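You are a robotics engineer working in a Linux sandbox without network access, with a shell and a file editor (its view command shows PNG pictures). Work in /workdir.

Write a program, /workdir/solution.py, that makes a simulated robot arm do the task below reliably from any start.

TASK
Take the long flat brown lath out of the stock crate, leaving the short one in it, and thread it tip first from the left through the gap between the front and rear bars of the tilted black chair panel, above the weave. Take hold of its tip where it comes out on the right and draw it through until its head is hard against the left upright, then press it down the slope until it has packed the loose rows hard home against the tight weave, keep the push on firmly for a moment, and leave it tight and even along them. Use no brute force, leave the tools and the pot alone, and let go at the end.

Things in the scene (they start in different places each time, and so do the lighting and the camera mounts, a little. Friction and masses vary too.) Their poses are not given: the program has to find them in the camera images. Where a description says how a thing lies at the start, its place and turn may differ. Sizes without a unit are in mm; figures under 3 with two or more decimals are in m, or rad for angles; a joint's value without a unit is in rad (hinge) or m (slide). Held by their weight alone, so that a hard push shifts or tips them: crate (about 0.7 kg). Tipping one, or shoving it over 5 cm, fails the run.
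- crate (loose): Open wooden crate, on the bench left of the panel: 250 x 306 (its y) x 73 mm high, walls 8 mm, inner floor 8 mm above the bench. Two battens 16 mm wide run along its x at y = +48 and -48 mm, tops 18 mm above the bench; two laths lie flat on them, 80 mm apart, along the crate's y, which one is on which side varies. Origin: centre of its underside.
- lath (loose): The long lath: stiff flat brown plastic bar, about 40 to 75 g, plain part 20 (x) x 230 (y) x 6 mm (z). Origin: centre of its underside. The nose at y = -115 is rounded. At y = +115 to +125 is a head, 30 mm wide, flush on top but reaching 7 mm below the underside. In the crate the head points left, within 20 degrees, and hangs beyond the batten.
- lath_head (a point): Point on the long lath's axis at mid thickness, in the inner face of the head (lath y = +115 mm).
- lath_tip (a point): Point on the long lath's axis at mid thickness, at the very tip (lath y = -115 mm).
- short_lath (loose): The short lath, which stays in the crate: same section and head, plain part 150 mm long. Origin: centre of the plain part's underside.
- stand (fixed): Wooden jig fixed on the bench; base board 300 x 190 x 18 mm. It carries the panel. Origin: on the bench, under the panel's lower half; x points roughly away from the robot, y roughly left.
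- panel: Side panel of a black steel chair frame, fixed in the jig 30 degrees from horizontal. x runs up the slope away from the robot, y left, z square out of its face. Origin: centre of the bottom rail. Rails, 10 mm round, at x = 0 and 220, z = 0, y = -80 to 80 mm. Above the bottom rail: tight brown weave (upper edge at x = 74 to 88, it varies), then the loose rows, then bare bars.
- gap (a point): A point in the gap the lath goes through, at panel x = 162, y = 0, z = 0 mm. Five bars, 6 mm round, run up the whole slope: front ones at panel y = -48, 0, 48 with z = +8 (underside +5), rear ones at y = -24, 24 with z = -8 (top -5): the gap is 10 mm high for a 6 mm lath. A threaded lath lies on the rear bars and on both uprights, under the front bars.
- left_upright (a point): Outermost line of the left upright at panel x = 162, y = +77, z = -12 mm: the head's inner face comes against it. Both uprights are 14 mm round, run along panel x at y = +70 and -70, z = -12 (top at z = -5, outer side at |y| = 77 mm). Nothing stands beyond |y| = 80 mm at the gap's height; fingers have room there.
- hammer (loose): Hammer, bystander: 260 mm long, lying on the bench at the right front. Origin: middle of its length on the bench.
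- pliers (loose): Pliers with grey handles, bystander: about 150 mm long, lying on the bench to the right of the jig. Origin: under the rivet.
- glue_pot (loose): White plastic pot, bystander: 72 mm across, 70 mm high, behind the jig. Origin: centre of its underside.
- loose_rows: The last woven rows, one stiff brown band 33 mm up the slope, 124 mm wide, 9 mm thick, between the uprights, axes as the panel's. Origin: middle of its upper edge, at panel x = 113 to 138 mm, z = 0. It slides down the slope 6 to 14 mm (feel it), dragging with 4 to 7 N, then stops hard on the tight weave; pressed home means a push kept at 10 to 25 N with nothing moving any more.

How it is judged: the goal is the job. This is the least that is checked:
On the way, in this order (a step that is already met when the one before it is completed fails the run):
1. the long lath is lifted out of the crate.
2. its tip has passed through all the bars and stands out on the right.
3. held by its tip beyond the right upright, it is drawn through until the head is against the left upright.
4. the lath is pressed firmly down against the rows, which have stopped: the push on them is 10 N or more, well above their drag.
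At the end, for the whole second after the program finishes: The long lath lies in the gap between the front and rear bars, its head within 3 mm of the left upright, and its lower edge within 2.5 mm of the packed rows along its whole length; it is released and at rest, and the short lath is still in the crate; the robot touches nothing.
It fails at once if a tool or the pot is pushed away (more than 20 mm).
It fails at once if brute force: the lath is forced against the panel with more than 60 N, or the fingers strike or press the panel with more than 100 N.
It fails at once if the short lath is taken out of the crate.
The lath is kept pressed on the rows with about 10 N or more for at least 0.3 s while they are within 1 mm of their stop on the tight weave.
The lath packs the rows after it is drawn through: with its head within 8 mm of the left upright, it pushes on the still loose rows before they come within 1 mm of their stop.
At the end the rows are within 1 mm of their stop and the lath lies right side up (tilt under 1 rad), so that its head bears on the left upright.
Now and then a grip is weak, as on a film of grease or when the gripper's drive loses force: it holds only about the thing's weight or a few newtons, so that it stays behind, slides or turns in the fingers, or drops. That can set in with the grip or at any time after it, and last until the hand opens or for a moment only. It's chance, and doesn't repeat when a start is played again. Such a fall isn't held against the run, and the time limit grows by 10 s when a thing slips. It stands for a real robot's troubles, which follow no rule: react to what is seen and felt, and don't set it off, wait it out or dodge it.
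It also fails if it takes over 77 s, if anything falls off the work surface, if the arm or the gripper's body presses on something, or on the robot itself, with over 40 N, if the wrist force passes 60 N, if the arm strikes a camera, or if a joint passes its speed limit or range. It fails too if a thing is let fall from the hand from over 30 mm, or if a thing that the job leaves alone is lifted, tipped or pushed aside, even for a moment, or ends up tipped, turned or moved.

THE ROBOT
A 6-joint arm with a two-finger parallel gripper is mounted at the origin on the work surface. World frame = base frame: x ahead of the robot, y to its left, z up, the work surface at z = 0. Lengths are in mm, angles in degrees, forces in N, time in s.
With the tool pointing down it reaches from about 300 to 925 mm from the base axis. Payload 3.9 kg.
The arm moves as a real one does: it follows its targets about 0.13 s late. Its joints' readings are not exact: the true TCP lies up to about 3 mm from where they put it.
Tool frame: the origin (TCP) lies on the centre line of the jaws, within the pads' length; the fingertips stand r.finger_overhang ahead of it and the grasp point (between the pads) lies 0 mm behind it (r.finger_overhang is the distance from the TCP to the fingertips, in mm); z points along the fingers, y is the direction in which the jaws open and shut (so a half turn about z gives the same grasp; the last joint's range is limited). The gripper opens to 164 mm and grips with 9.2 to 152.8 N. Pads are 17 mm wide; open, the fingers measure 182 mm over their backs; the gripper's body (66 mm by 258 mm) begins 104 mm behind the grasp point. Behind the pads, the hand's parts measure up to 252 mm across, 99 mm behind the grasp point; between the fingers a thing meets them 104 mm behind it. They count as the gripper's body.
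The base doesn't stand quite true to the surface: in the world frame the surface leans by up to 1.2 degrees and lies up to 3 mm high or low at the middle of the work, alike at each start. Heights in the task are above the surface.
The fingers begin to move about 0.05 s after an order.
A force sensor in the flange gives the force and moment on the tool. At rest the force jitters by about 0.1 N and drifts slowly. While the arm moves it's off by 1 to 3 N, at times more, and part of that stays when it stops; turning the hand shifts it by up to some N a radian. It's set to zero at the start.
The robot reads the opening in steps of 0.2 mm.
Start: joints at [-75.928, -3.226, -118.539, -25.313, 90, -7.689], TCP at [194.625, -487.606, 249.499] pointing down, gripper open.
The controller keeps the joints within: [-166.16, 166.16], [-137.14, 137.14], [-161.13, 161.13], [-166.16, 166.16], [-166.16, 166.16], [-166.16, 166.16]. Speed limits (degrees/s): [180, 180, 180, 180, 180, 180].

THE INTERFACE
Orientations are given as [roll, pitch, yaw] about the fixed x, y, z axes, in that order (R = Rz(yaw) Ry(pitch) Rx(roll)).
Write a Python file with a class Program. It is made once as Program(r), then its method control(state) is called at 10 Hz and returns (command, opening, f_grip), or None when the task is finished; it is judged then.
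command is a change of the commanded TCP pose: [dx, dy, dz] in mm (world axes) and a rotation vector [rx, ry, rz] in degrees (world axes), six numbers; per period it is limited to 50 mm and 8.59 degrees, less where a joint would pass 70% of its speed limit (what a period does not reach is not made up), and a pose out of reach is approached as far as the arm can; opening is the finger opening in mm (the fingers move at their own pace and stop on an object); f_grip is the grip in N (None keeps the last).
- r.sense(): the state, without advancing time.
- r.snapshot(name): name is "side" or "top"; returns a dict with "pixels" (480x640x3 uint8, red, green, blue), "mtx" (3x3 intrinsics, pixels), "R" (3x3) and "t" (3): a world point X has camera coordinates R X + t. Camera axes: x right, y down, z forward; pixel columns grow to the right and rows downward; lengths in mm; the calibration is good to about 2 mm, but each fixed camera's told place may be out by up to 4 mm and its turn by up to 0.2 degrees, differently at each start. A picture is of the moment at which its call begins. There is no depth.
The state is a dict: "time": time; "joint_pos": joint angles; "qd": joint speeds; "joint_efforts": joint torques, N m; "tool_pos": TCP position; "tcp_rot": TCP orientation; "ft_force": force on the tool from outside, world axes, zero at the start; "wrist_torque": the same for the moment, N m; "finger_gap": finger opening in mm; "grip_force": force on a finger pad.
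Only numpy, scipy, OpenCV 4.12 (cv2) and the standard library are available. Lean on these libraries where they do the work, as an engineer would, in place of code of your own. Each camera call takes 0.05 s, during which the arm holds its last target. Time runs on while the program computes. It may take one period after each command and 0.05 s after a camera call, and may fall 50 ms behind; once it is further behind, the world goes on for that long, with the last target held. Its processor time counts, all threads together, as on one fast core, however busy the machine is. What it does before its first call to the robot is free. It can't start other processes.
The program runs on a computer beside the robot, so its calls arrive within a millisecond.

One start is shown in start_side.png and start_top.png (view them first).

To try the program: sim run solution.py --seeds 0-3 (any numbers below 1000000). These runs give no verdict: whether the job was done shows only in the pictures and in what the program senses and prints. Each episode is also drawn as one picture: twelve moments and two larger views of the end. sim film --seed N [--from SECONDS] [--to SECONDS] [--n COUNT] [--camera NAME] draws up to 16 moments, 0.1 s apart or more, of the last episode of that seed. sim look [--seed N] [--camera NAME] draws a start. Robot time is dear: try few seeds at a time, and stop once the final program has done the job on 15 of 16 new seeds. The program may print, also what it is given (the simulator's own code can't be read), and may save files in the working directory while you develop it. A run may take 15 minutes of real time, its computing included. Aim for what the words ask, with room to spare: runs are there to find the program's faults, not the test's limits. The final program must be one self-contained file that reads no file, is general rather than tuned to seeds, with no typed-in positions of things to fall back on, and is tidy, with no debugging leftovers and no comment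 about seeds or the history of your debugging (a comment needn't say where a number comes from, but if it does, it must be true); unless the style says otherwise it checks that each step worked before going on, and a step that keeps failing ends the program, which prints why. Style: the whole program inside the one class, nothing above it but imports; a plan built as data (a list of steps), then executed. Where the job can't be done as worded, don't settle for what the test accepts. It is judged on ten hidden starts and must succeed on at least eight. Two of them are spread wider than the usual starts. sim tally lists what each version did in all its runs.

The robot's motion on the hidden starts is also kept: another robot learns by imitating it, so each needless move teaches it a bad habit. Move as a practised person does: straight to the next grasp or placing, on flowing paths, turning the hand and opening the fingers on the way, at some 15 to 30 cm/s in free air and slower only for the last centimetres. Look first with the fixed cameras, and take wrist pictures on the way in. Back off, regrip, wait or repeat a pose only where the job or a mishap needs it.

View /workdir/start_side.png

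View /workdir/start_top.png

```bash
cd /workdir; ls -la; sim --help; sim run --help; sim look --help; sim film --help; nproc; python3 -c "import cv2,scipy,numpy;print(cv2.__version__,scipy.__version__,numpy.__version__)"
```

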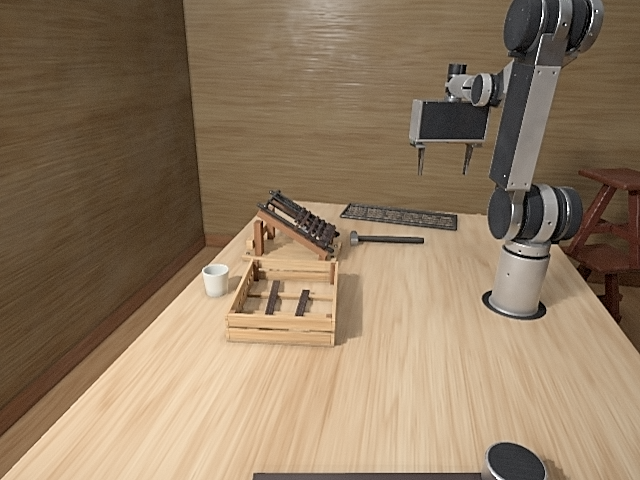

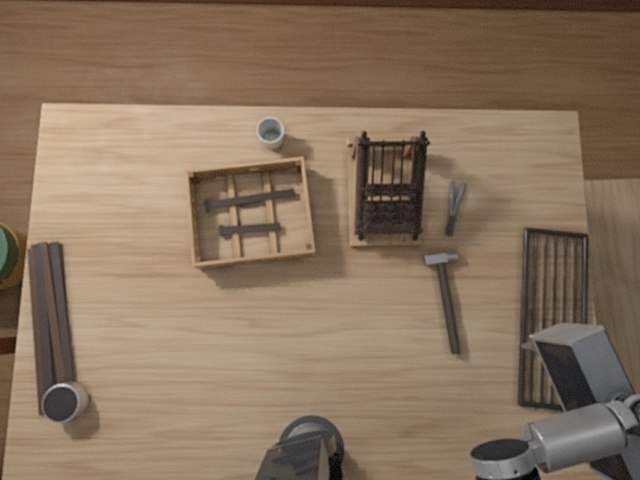

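```text
total 832
drwxr-xr-x  3 agent agent   4096 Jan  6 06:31 .
drwxr-xr-x 23 root  root    4096 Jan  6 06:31 ..
drwxr-xr-x  2 agent agent   4096 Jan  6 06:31 pics
-rw-r--r--  1 agent agent 437600 Jan  1  1970 start_side.png
-rw-r--r--  1 agent agent 400723 Jan  1  1970 start_top.png
usage: sim [-h] {run,look,film,tally} ...

positional arguments:
  {run,look,film,tally}

options:
  -h, --help            show this help message and exit
usage: sim run [-h] [--seeds SEEDS] [--film] program

positional arguments:
  program

options:
  -h, --help     show this help message and exit
  --seeds SEEDS
  --film
usage: sim look [-h] [--seed SEED] [--camera CAMERA]

options:
  -h, --help       show this help message and exit
  --seed SEED
  --camera CAMERA
usage: sim film [-h] [--seed SEED] [--from START] [--to STOP] [--n N]
                [--camera CAMERA]

options:
  -h, --help       show this help message and exit
  --seed SEED
  --from START
  --to STOP
  --n N
  --camera CAMERA
4
4.12.0 1.16.1 2.3.5
```

```bash
cd /workdir; mkdir -p d; cat > grab.py <<'E'
import numpy as np, pickle, time, os
class Program:
    def __init__(s, r):
        s.r=r
        d={'s':r.sense(),'oh':r.finger_overhang}
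        for n in('top','side'):
            d[n]=[r.snapshot(n) for _ in range(3)]
        print([a for a in dir(r) if not a.startswith('_')], r.finger_overhang, d['s'])
        for n in('top','side'): print({k:v for k,v in d[n][0].items() if k!='pixels'})
        pickle.dump(d,open('d/g_%d.pkl'%(time.time()*1000),'wb'))
    def control(s,st): return None
E
sim run grab.py --seeds 0-1; ls d pics; sim look --seed 2; sim look --seed 2 --camera foo
```

```text
seed 0: ran (1.6 s)
  peaks (forces smoothed over 0.04 s; joint_speed as a share of its limit): {'wrist_N': 0.04, 'joint_speed': 0.0}
  printed:
    ['PlanningError', 'finger_overhang', 'sense', 'snapshot'] 11.0 {'time': 0.0, 'joint_pos': array([ -75.93040284,   -3.22284602, -118.53965448,  -25.28832505,
             89.99981463,   -7.69334558]), 'qd': array([ 0.04371144, -0.06400388, -0.07782794, -0.07619402, -0.08176756,
           -0.02298939]), 'joint_efforts': array([ 5.89848725e-01, -3.13899636e+01,  3.31786407e+01, -7.83951742e+00,
            3.83837378e-02,  2.10889264e-02]), 'tool_pos': array([ 194.57381775, -487.4850496 ,  249.37188939]), 'tcp_rot': array([-1.79996371e+02,  2.82518396e-02, -6.82370563e+01]), 'ft_force': array([0., 0., 0.]), 'wrist_torque': array([-5.33934054e-05, -7.51262272e-04,  4.54446361e-04]), 'grip_force': 0.0, 'finger_gap': 164.052}
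    {'mtx': array([[475.40431805,   0.        , 323.6813692 ],
           [  0.        , 475.40431805, 235.14325487],
           [  0.        ,   0.        ,   1.        ]]), 'R': array([[ 0.01240542, -0.99989804,  0.00707147],
           [-0.98715864, -0.01337313, -0.15918222],
           [ 0.15926056, -0.00500594, -0.98722389]]), 't': array([ -21.80204306,  551.41993588, 1184.17339073])}
    {'mtx': array([[451.1285298 ,   0.        , 323.69190105],
           [  0.        , 451.1285298 , 245.0684091 ],
           [  0.        ,   0.        ,   1.        ]]), 'R': array([[-0.97946988, -0.20113465,  0.01354994],
           [-0.09384887,  0.395466  , -0.91367337],
           [ 0.17841284, -0.8961872 , -0.4062233 ]]), 't': array([ 529.33978938,  162.55276103, 1220.56060991])}
seed 1: ran (1.6 s)
  peaks (forces smoothed over 0.04 s; joint_speed as a share of its limit): {'wrist_N': 0.04, 'joint_speed': 0.0}
  printed:
    ['PlanningError', 'finger_overhang', 'sense', 'snapshot'] 11.0 {'time': 0.0, 'joint_pos': array([ -75.92841732,   -3.2210264 , -118.54242346,  -25.29030141,
             90.00037551,   -7.6880938 ]), 'qd': array([-0.02122298, -0.01822965, -0.06397855, -0.04102152,  0.09892466,
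            0.05894294]), 'joint_efforts': array([  0.60124965, -31.45890492,  33.20466156,  -7.83170973,
             0.09648033,   0.04901808]), 'tool_pos': array([ 194.59054156, -487.4657825 ,  249.33675804]), 'tcp_rot': array([-1.79995468e+02,  3.07658926e-02, -6.82403224e+01]), 'ft_force': array([0., 0., 0.]), 'wrist_torque': array([0.00870756, 0.0058047 , 0.0032811 ]), 'grip_force': 0.0, 'finger_gap': 164.052}
    {'mtx': array([[475.40431805,   0.        , 323.6813692 ],
           [  0.        , 475.40431805, 235.14325487],
           [  0.        ,   0.        ,   1.        ]]), 'R': array([[ 0.01462093, -0.99930044,  0.03442185],
           [-0.98627053, -0.02007642, -0.16391275],
           [ 0.16448915, -0.0315527 , -0.9858741 ]]), 't': array([ -36.61302403,  556.15994205, 1164.31534593])}
    {'mtx': array([[451.1285298 ,   0.        , 323.69190105],
           [  0.        , 451.1285298 , 245.0684091 ],
           [  0.        ,   0.        ,   1.        ]]), 'R': array([[-0.98428389, -0.17585456,  0.01613671],
           [-0.08460124,  0.38936262, -0.91719103],
           [ 0.15500919, -0.90414154, -0.39812087]]), 't': array([ 516.23071975,  166.8006548 , 1225.26482054])}
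2 run
d:
g_1799217096982.pkl
g_1799217097060.pkl

pics:
picture: /workdir/pics/look_1.png
refused: cameras: side, top
```

```bash
cd /workdir; cat > v.py <<'E'
import pickle,glob,cv2,numpy as np
fs=sorted(glob.glob('d/g_*'))
rows=[]
for f in fs:
    d=pickle.load(open(f,'rb'))
    a=d['top'][0]['pixels'][90:300,160:480]; b=d['side'][0]['pixels'][160:370,160:400]
    print(np.std(d['top'][0]['pixels'].astype(float)-d['top'][1]['pixels']))
    rows.append(np.hstack([a,b]))
    for n in('top','side'): print(-d[n][0]['R'].T@d[n][0]['t'])
cv2.imwrite('v.png',cv2.resize(np.vstack(rows),None,fx=3,fy=3,interpolation=cv2.INTER_CUBIC)[...,::-1])
E
python3 v.py
```

View /workdir/v.png

View /workdir/pics/look_1.png

```text
3.2412059210614443
[ 356.01730023   -8.49770689 1256.97468749]
[ 315.96409445 1136.03527717  637.16776067]
3.4568195122582797
[ 357.54223546   11.31557715 1240.2903398 ]
[ 332.30181133 1133.64840627  632.4612969 ]
```

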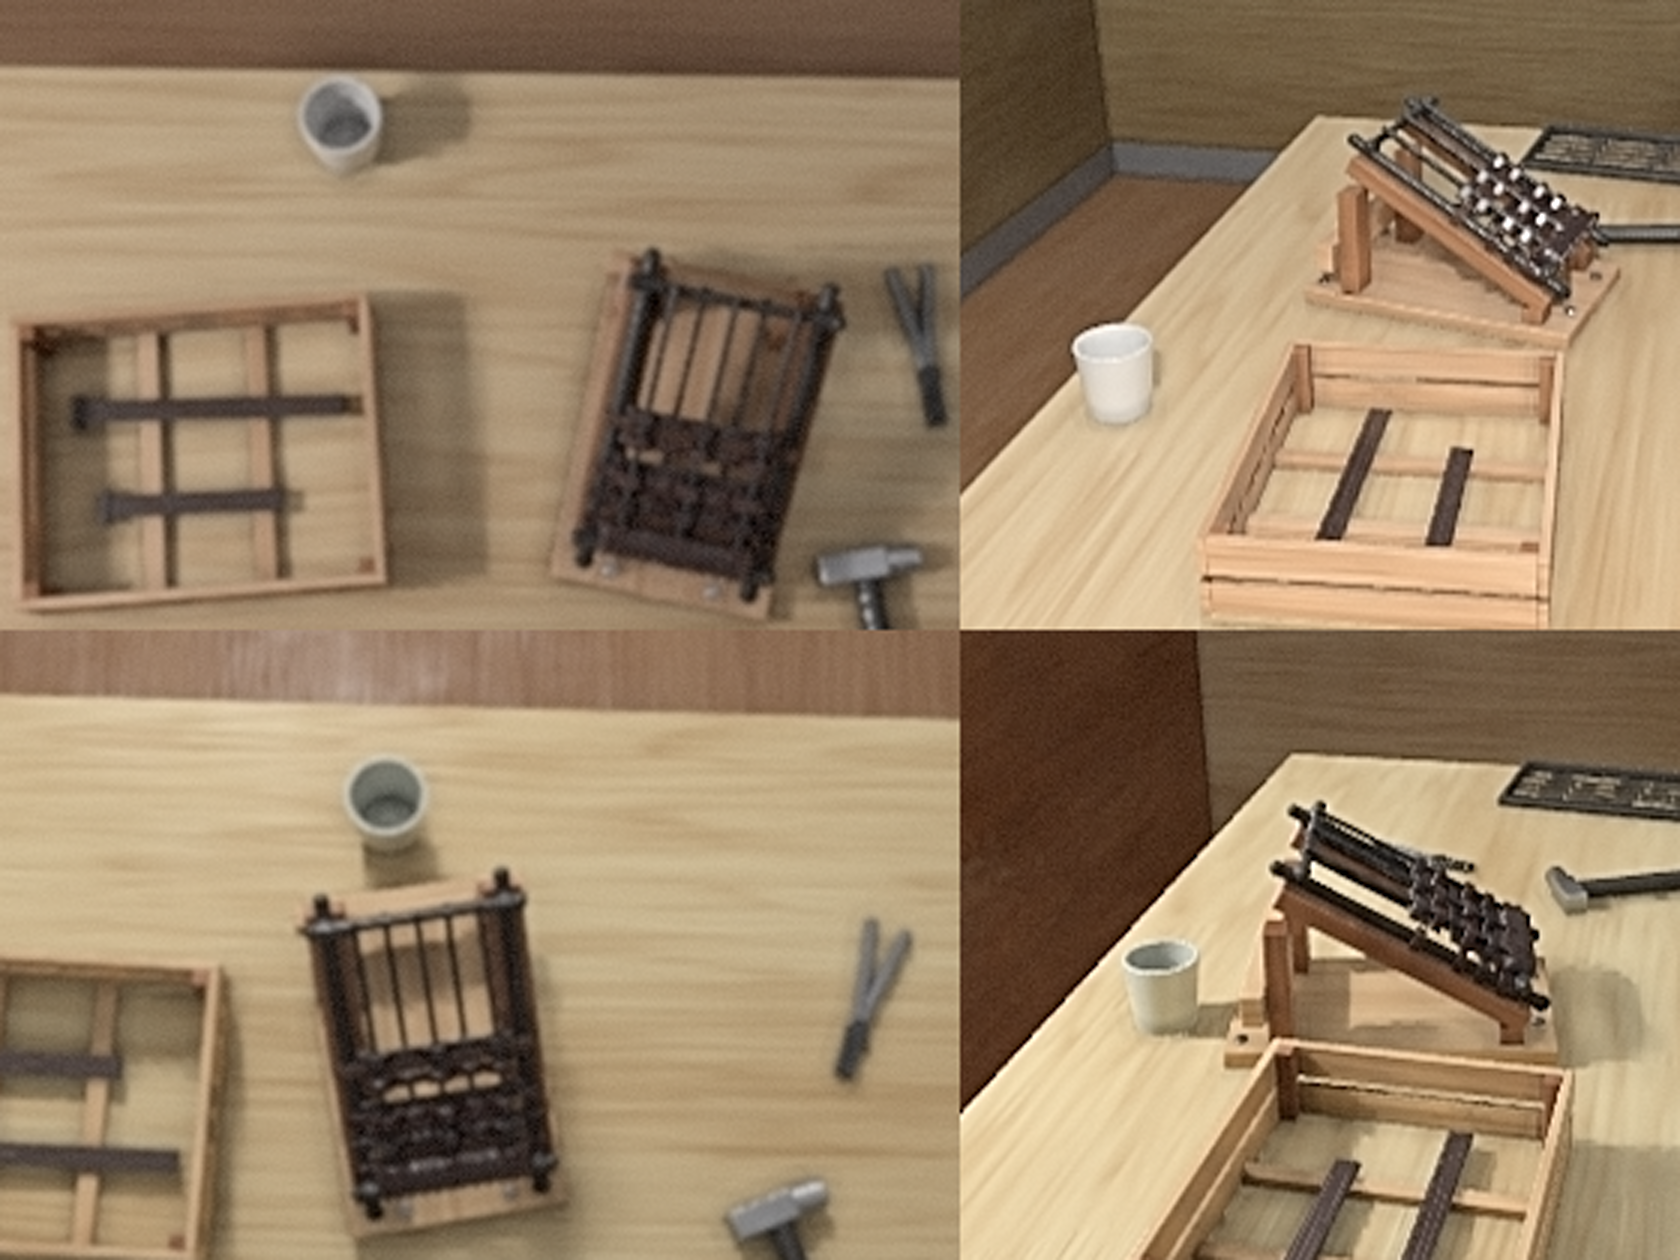

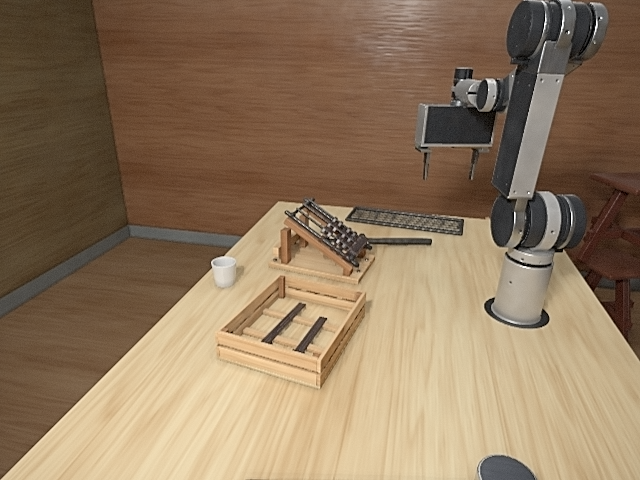

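```bash
cd /workdir; sed -i '/print(/d' grab.py; sed -i 's/range(3)/range(2)/' grab.py; for s in $(seq 2 23); do sim run grab.py --seeds $s >/dev/null; done; i=0; for f in $(ls d/g_*); do mv $f d/s$(printf %02d $i).pkl; i=$((i+1)); done; ls d
cat > v.py <<'E'
import pickle,glob,cv2,numpy as np
fs=sorted(glob.glob('d/s*.pkl'))
ims=[pickle.load(open(f,'rb'))['top'][0]['pixels'][70:340,110:530] for f in fs]
cv2.imwrite('v.png',np.vstack([np.hstack(ims[i:i+4]) for i in range(0,24,4)])[...,::-1])
E
python3 v.py
```

View /workdir/v.png

```text
s00.pkl
s01.pkl
s02.pkl
s03.pkl
s04.pkl
s05.pkl
s06.pkl
s07.pkl
s08.pkl
s09.pkl
s10.pkl
s11.pkl
s12.pkl
s13.pkl
s14.pkl
s15.pkl
s16.pkl
s17.pkl
s18.pkl
s19.pkl
s20.pkl
s21.pkl
s22.pkl
s23.pkl
```

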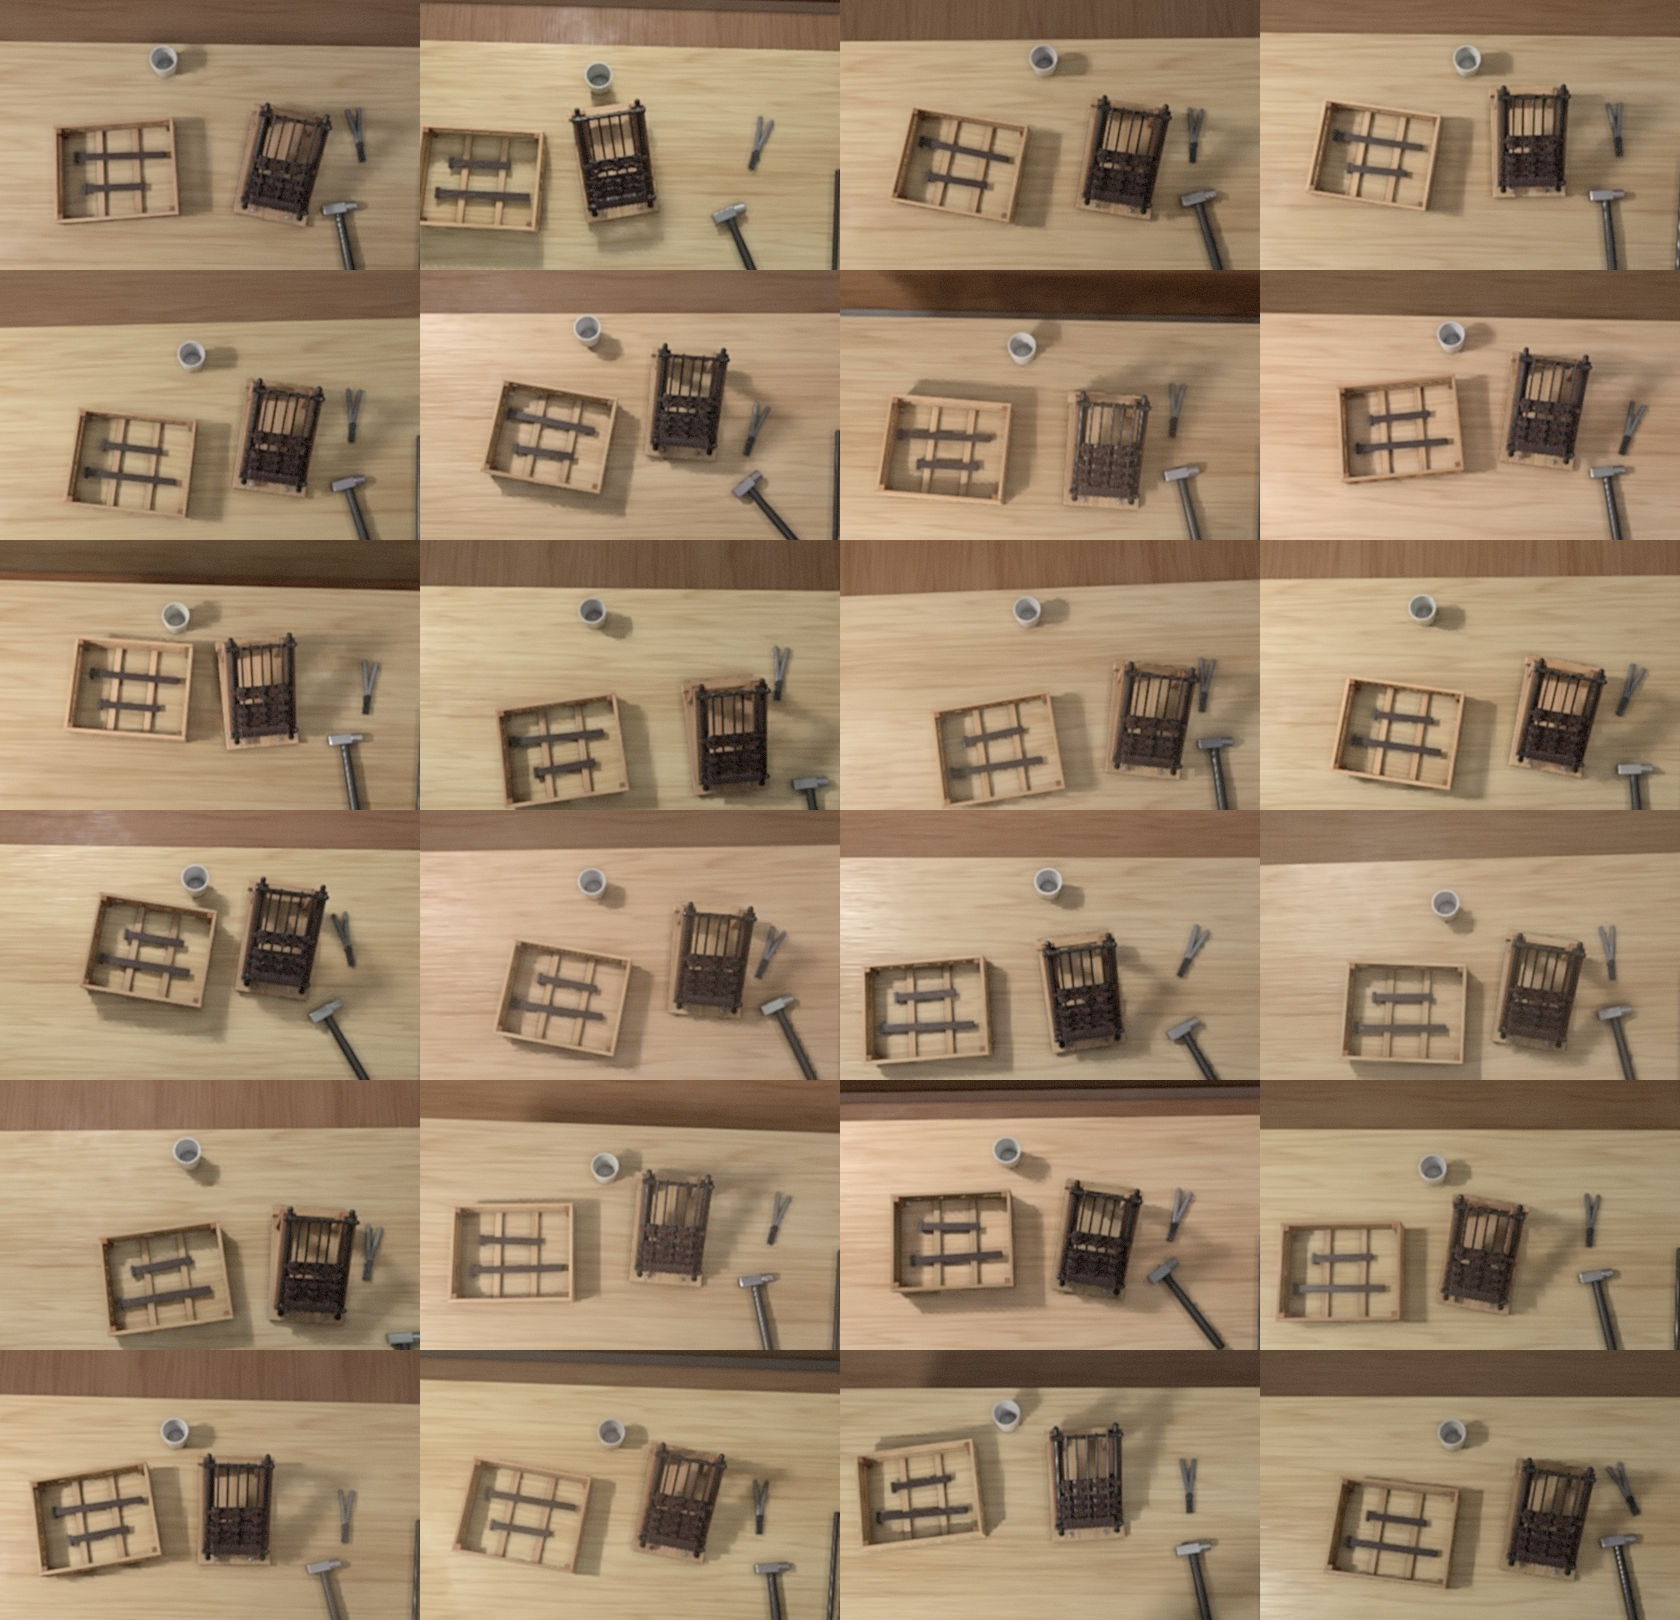

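```bash
cd /workdir; cat > v.py <<'E'
import pickle,glob,cv2,numpy as np
rows=[]
for i in (0,6,15,22):
    d=pickle.load(open('d/s%02d.pkl'%i,'rb'))
    im=np.mean([s['pixels'] for s in d['top']],0)[130:320,120:460]
    R,G,B=im.transpose(2,0,1)
    g=lambda a:np.dstack([np.clip(a,0,255)]*3)
    rows.append(np.hstack([im,g((R-B)*3),g((R-B)/(R+B+10)*700)]))
cv2.imwrite('v.png',cv2.resize(np.vstack(rows).astype('uint8'),None,fx=2,fy=2,interpolation=cv2.INTER_CUBIC)[...,::-1])
E
python3 v.py
```

View /workdir/v.png

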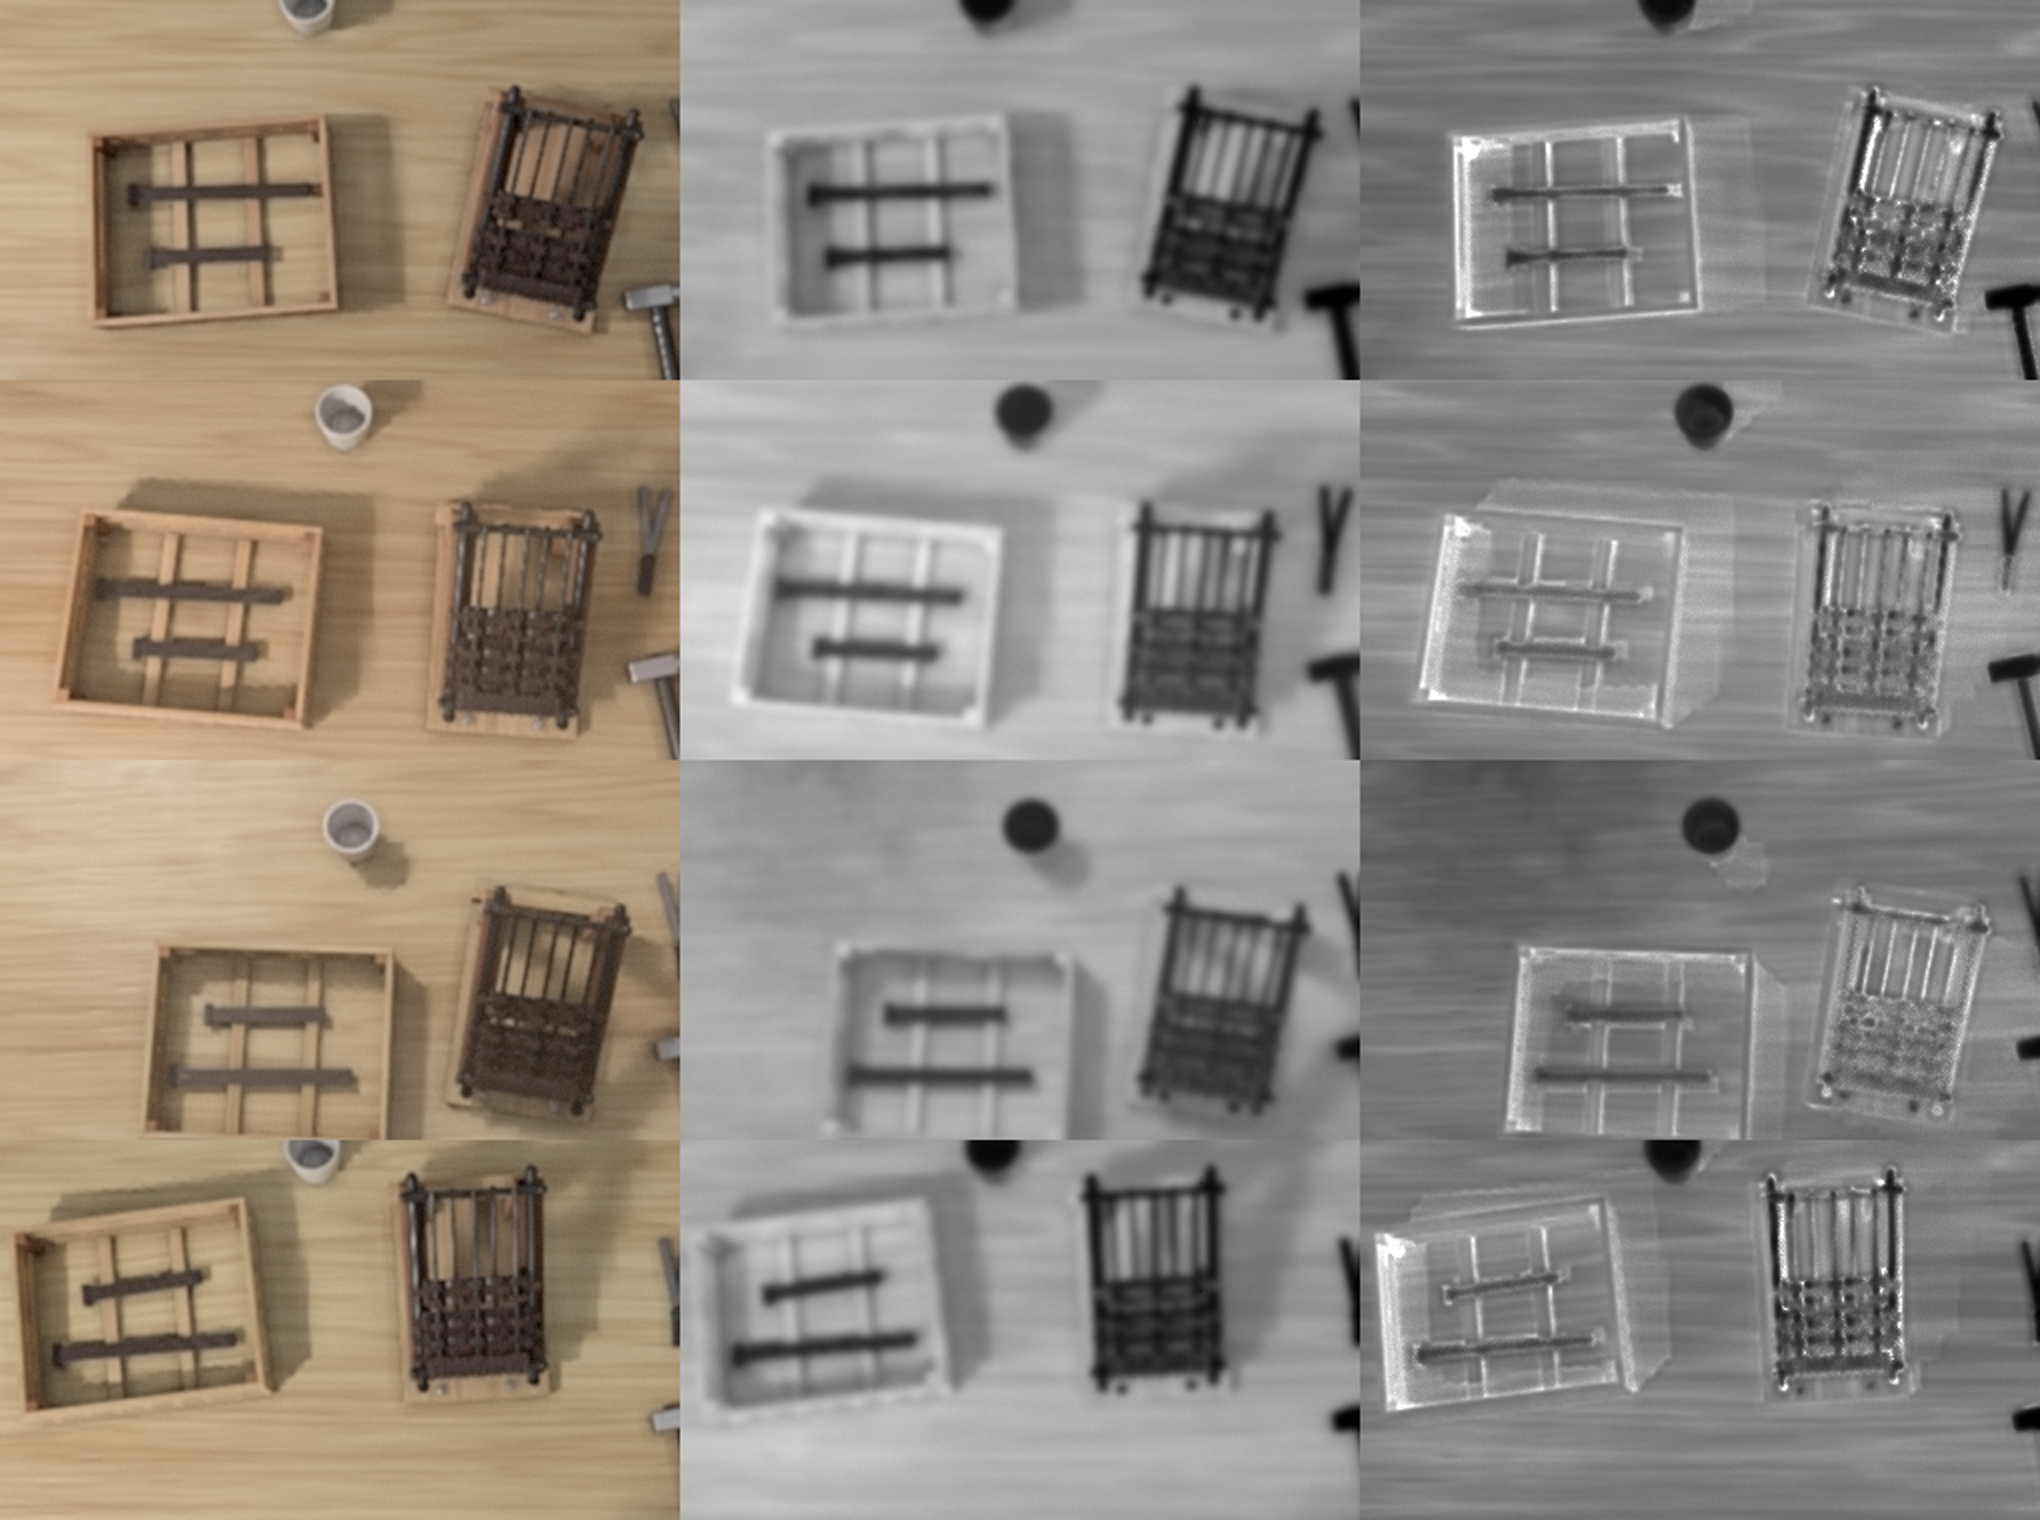

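```bash
cd /workdir; cat > per.py <<'E'
import numpy as np, cv2, pickle, glob, time
from scipy.optimize import least_squares
from scipy.special import ndtr
from scipy.spatial.transform import Rotation as Rot
def rot(ax,d): return Rot.from_euler(ax,d,degrees=True).as_matrix()
def view(shots):
    px=np.mean([s['pixels'] for s in shots],0).astype('float32')
    return dict(shots[0],wood=px[...,0]-px[...,2],px=px)
def proj(v,X):
    c=(X@v['R'].T+v['t'])@v['mtx'].T
    return c[...,:2]/c[...,2:],c[...,2]
def pframe(yaw): return rot('z',yaw)@rot('y',-30)
RODS=[((0,y,z),(220,y,z),3) for y,z in((-48,8),(-24,-8),(0,8),(24,-8),(48,8))]+[((x,-80,0),(x,80,0),5) for x in(0,220)]+[((-15,y,-12),(245,y,-12),7) for y in(-70,70)]
def rods_cover(v,pix,o,R,rods,blur):
    clear=1
    for a,b,r in rods:
        (p,q),dep=proj(v,o+np.array([a,b])@R.T)
        L=np.linalg.norm(q-p);u=(q-p)/L
        s=(pix-p)@u; d=(pix-p)@[-u[1],u[0]]
        w=r*v['mtx'][0,0]/(dep[0]+(dep[1]-dep[0])*s/L)
        clear=clear*(1-(ndtr((d+w)/blur)-ndtr((d-w)/blur))*ndtr(s/blur)*ndtr((L-s)/blur))
    return 1-clear
def rectify(v,o,R,xs,ys,key='wood'):
    X=o+xs[:,None,None]*R[:,0]+ys[None,:,None]*R[:,1]
    uv=proj(v,X)[0].astype('float32')
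    return cv2.remap(v[key],uv[...,0],uv[...,1],cv2.INTER_LINEAR,borderMode=cv2.BORDER_REPLICATE)
def coarse(v,tmpl,z,yaws,step=4):
    xs=np.arange(250,1000,step);ys=np.arange(-500,700,step)
    best=(-1,)
    img=rectify(v,np.array([0,0,z]),np.eye(3),xs,ys)
    for yaw in yaws:
        t=tmpl(yaw)
        m=cv2.matchTemplate(img,t.astype('float32'),cv2.TM_CCOEFF_NORMED)
        i,j=np.unravel_index(m.argmax(),m.shape)
        best=max(best,(m[i,j],xs[i+t.shape[0]//2],ys[j+t.shape[1]//2],yaw))
    return best
def ptmpl(yaw):
    g=np.stack(np.meshgrid(np.arange(-35,36)*4.,np.arange(-28,29)*4.,indexing='ij'),-1)@rot('z',yaw)[:2,:2]
    x=g[...,0]/np.cos(np.pi/6)+110;y=abs(g[...,1])
    d=((y<77)&(x>-5)&(x<125))|((abs(y-70)<8)&(x>-15)&(x<245))|((y<80)&(abs(x-220)<6))
    return cv2.GaussianBlur(1-d.astype('float32')-0.3*((y<60)&(x>125)&(x<214)),(0,0),1.2).astype('float32')
if __name__=='__main__':
    out=[]
    for f in sorted(glob.glob('d/s*.pkl')):
        d=pickle.load(open(f,'rb'));top=view(d['top']);side=view(d['side'])
        t=time.time();c=coarse(top,ptmpl,105,range(-30,31,5));print(c,time.time()-t)
        R=pframe(c[3]);o=np.array([c[1],c[2],105])-110*R[:,0]
        u=proj(side,o+110*R[:,0])[0].astype(int)
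        a=side['px'][u[1]-45:u[1]+45,u[0]-55:u[0]+55];w=np.clip(side['wood'][u[1]-45:u[1]+45,u[0]-55:u[0]+55]*2.5,0,255)
        a=cv2.resize(np.hstack([a,np.dstack([w]*3)]),None,fx=4,fy=4,interpolation=cv2.INTER_CUBIC).clip(0,255).astype('uint8')
        for p,q,r in RODS[5:]:
            uv=(proj(side,o+np.array([p,q])@R.T)[0]-u+[55.5+110,45.5])*4
            cv2.line(a,*map(tuple,uv.astype(int).tolist()),(0,255,0))
        out.append(a)
    cv2.imwrite('v.png',np.vstack([np.hstack(out[i:i+2]) for i in range(0,8,2)])[...,::-1])
E
python3 per.py
```

View /workdir/v.png

```text
(np.float32(0.75108826), np.int64(538), np.int64(-184), -15) 0.014889955520629883
(np.float32(0.8297141), np.int64(550), np.int64(20), 10) 0.013972997665405273
(np.float32(0.7641345), np.int64(546), np.int64(-160), -10) 0.013614416122436523
(np.float32(0.7562461), np.int64(582), np.int64(-164), 0) 0.013037681579589844
(np.float32(0.76782775), np.int64(546), np.int64(-188), -15) 0.012972116470336914
(np.float32(0.7813616), np.int64(610), np.int64(-160), -5) 0.012645483016967773
(np.float32(0.7793214), np.int64(518), np.int64(-156), -5) 0.012740612030029297
(np.float32(0.74443287), np.int64(610), np.int64(-172), -10) 0.012913703918457031
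(np.float32(0.7379197), np.int64(578), np.int64(-132), 5) 0.012243270874023438
(np.float32(0.7416596), np.int64(442), np.int64(-244), 0) 0.012705802917480469
(np.float32(0.7377449), np.int64(494), np.int64(-228), -10) 0.01237344741821289
(np.float32(0.7460945), np.int64(486), np.int64(-204), -15) 0.012911558151245117
(np.float32(0.7774293), np.int64(610), np.int64(-168), -10) 0.013325929641723633
(np.float32(0.7828851), np.int64(558), np.int64(-196), -10) 0.013050079345703125
(np.float32(0.7582825), np.int64(518), np.int64(-68), 5) 0.012933015823364258
(np.float32(0.776995), np.int64(502), np.int64(-176), -15) 0.012981891632080078
(np.float32(0.76290953), np.int64(494), np.int64(-236), -10) 0.012826919555664062
(np.float32(0.757239), np.int64(578), np.int64(-108), -5) 0.012907266616821289
(np.float32(0.7748501), np.int64(538), np.int64(-124), -10) 0.014068603515625
(np.float32(0.7914936), np.int64(534), np.int64(-40), -10) 0.012924909591674805
(np.float32(0.7682015), np.int64(558), np.int64(-80), 0) 0.013187646865844727
(np.float32(0.7710727), np.int64(562), np.int64(-140), -10) 0.01316690444946289
(np.float32(0.77575964), np.int64(598), np.int64(-92), 0) 0.01247262954711914
(np.float32(0.7699372), np.int64(538), np.int64(-176), -10) 0.012723684310913086
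```

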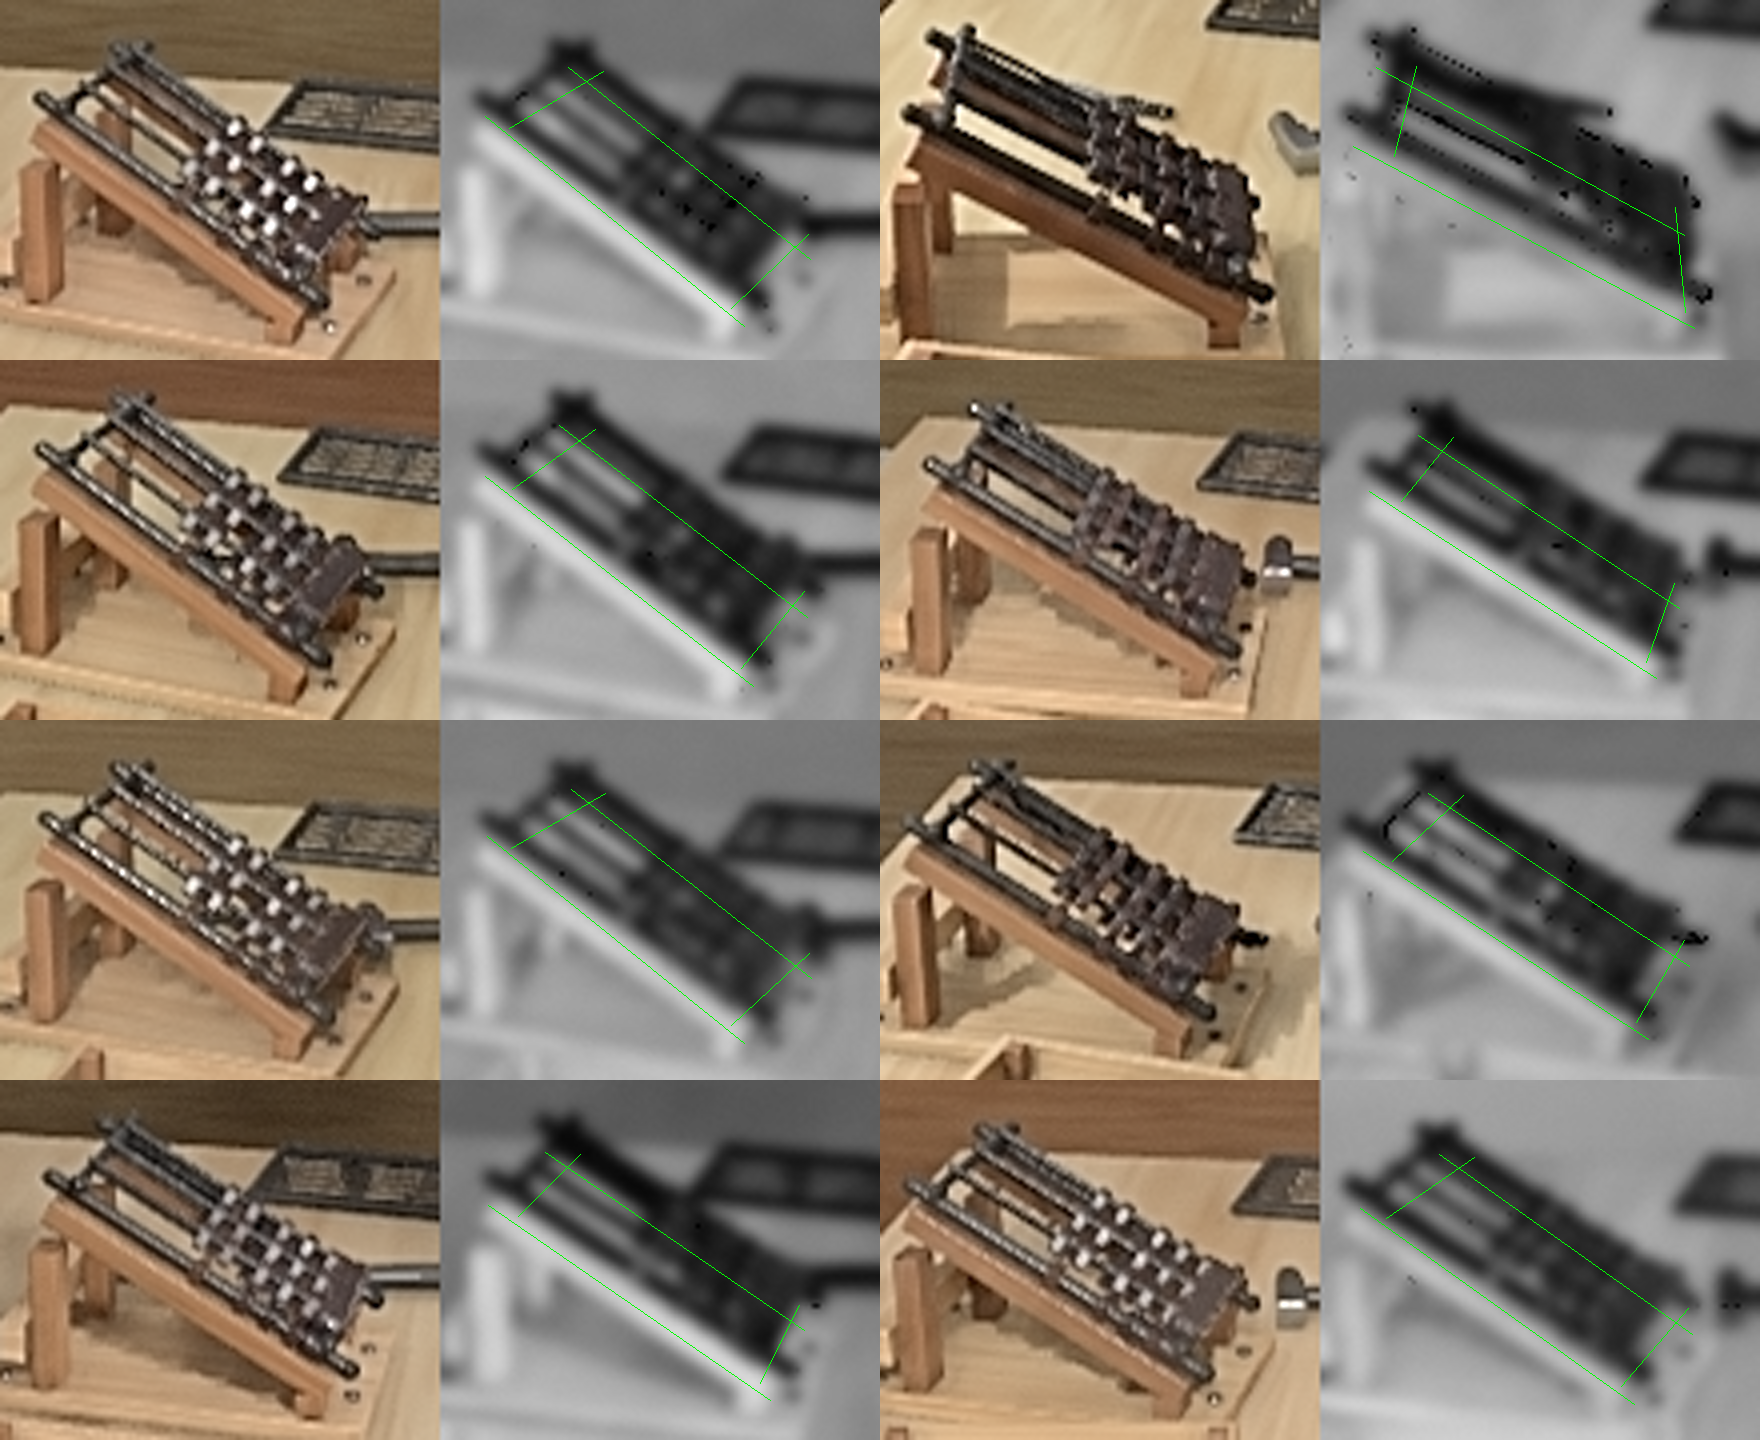

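```bash
cd /workdir; cat > per2.py <<'E'
from per import *
def quad_cover(v,pix,X,blur):
    c=proj(v,X)[0];e=np.roll(c,-1,0)-c
    n=e[:,::-1]*[-1,1]/np.linalg.norm(e,axis=1)[:,None]
    n*=np.sign(((c.mean(0)-c)*n).sum(1))[:,None]
    return ndtr((pix@n.T-(c*n).sum(1))/blur).prod(1)
def window(v,X,pad):
    m=np.zeros((480,640),'uint8');cv2.fillConvexPoly(m,cv2.convexHull(proj(v,X)[0].round().astype('int32')),1)
    m=cv2.dilate(m,np.ones((2*pad+1,)*2,'uint8'));i,j=np.nonzero(m)
    return np.c_[j,i].astype(float),v['wood'][i,j]
def resid(cols,val):
    A=np.column_stack([np.ones(len(val))]+cols);c=np.linalg.solve(A.T@A+1e-6*np.eye(A.shape[1]),A.T@val)
    return A@c-val
def fit(views,c,free,verbose=False):
    R=pframe(c[3]);o=np.array([c[1],c[2],125])-110*R[:,0]
    box=np.array([(x,y,z) for x in(-15,245) for y in(-80,80) for z in(-14,8)])
    W=[window(v,o+box@R.T,3) for v in views]
    p0=np.r_[o,c[3],125,-15,245,1.7,2.0,0,0]
    def res(q,show=False):
        p=p0.copy();p[free]=q
        R=rot('x',p[9])@rot('y',p[10])@pframe(p[3]);o=p[:3];out=[]
        rods=RODS[:7]+[((p[5],y,-12),(p[6],y,-12),7) for y in(-70,70)]
        for v,(pix,val),b in zip(views,W,p[7:9]):
            rc=rods_cover(v,pix,o,R,rods,b)
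            wc=quad_cover(v,pix,o+np.array([(0,-64,5),(p[4],-64,5),(p[4],64,5),(0,64,5)])@R.T,b)
            out.append(resid([rc*(1-wc),wc,rc*wc],val))
        return np.concatenate(out)
    s=least_squares(res,p0[free],loss='soft_l1',f_scale=6,diff_step=None,x_scale=1.,max_nfev=25,xtol=1e-4,ftol=1e-4)
    p=p0.copy();p[free]=s.x
    return p,np.std(s.fun)
if __name__=='__main__':
    np.set_printoptions(precision=2,suppress=True,linewidth=200)
    P=[];ims=[]
    for f in sorted(glob.glob('d/s*.pkl')):
        d=pickle.load(open(f,'rb'));top=view(d['top']);side=view(d['side'])
        c=coarse(top,ptmpl,125,range(-30,31,5));t=time.time()
        p,e=fit([top,side],c,list(range(9)));print(p,round(e,1),round(time.time()-t,2));P.append(p)
        ims.append(rectify(top,p[:3],pframe(p[3]),np.arange(270,-40,-.5),np.arange(110,-110,-.5),'px'))
    print(np.mean(P,0),np.std(P,0))
    cv2.imwrite('v.png',np.hstack([np.mean(ims,0)]+ims[:3])[...,::-1]*1.5)
E
OMP_NUM_THREADS=1 python3 per2.py
```

View /workdir/v.png

```text
[ 449.34 -168.54   74.58  -10.38  122.62  -32.87  246.04    2.84    1.89    0.      0.  ] 7.9 0.75
[459.61   1.93  76.05  10.6  119.42 -35.85 241.65   2.95   2.42   0.     0.  ] 7.4 0.78
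[ 454.39 -144.69   77.95   -8.68  125.44  -32.53  245.87    3.09    2.16    0.      0.  ] 7.7 0.86
[ 482.89 -166.45   76.81    2.54  130.17  -33.43  251.3     3.54    2.57    0.      0.  ] 7.2 0.95
[ 452.08 -171.58   76.15   -9.04  124.16  -33.51  246.05    2.91    2.21    0.      0.  ] 7.8 0.57
[ 519.98 -152.84   73.1    -4.08  129.42  -33.36  257.8     2.9     1.88    0.      0.  ] 7.5 0.83
[ 422.69 -149.31   84.11   -2.17  130.89  -37.26  254.47    2.42    3.11    0.      0.  ] 7.4 0.83
[ 520.48 -164.33   74.03   -5.55  128.34  -29.08  245.78    3.07    2.22    0.      0.  ] 6.5 0.73
[ 479.44 -142.57   83.1     7.25  127.75  -31.09  247.9     3.14    3.14    0.      0.  ] 7.0 0.71
[ 383.16 -251.09   79.79    6.77  124.73  -85.13  246.04    3.32    4.65    0.      0.  ] 7.6 0.7
[ 399.68 -213.33   85.07   -7.44  124.19  -30.07  246.52    2.9     4.68    0.      0.  ] 8.0 0.86
[ 387.26 -184.74   86.67  -10.37  131.12  -32.01  248.89    3.28    5.22    0.      0.  ] 9.1 1.08
[ 522.31 -156.71   75.8    -6.48  128.04  -32.44  259.12    2.41    1.89    0.      0.  ] 7.0 0.77
[ 464.89 -188.27   79.94   -4.64  130.03  -43.11  245.66    3.17    2.45    0.      0.  ] 6.2 0.72
[414.7  -84.17  77.08   9.12 135.61 -39.42 251.45   3.83   3.07   0.     0.  ] 7.3 0.71
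[ 408.85 -157.45   79.76   -9.69  126.82  -42.47  247.24    3.21    2.56    0.      0.  ] 7.3 0.64
[ 398.7  -229.21   83.43   -2.62  122.18  -47.17  249.56    2.87    4.36    0.      0.  ] 7.8 1.09
[ 487.84 -103.86   80.15   -2.18  120.33  -28.52  246.64    2.71    2.47    0.      0.  ] 6.4 0.5
[ 443.09 -108.63   73.81   -8.7   129.98  -39.4   246.51    3.47    2.18    0.      0.  ] 7.5 0.55
[436.62 -24.83  80.18  -9.18 129.65 -34.14 247.75   3.01   2.61   0.     0.  ] 7.3 0.86
[465.53 -79.99  73.01   1.27 122.04 -29.45 248.89   3.31   2.37   0.     0.  ] 5.9 0.46
[ 466.17 -123.1    80.99   -8.23  132.01  -45.82  243.84    2.76    2.74    0.      0.  ] 7.1 0.75
[508.6  -99.31  77.42   4.22 121.82 -28.42 247.81   2.56   2.24   0.     0.  ] 5.5 0.55
[ 446.26 -161.39   76.49   -8.3   129.71  -32.28  244.43    2.72    2.24    0.      0.  ] 6.4 0.5
[ 453.11 -142.69   78.56   -3.16  126.94  -37.03  248.22    3.02    2.81    0.      0.  ] [40.83 57.23  3.82  6.54  4.09 11.32  4.04  0.34  0.93  0.    0.  ]
[ WARN:0@18.852] global loadsave.cpp:1063 imwrite_ Unsupported depth image for selected encoder is fallbacked to CV_8U.
```

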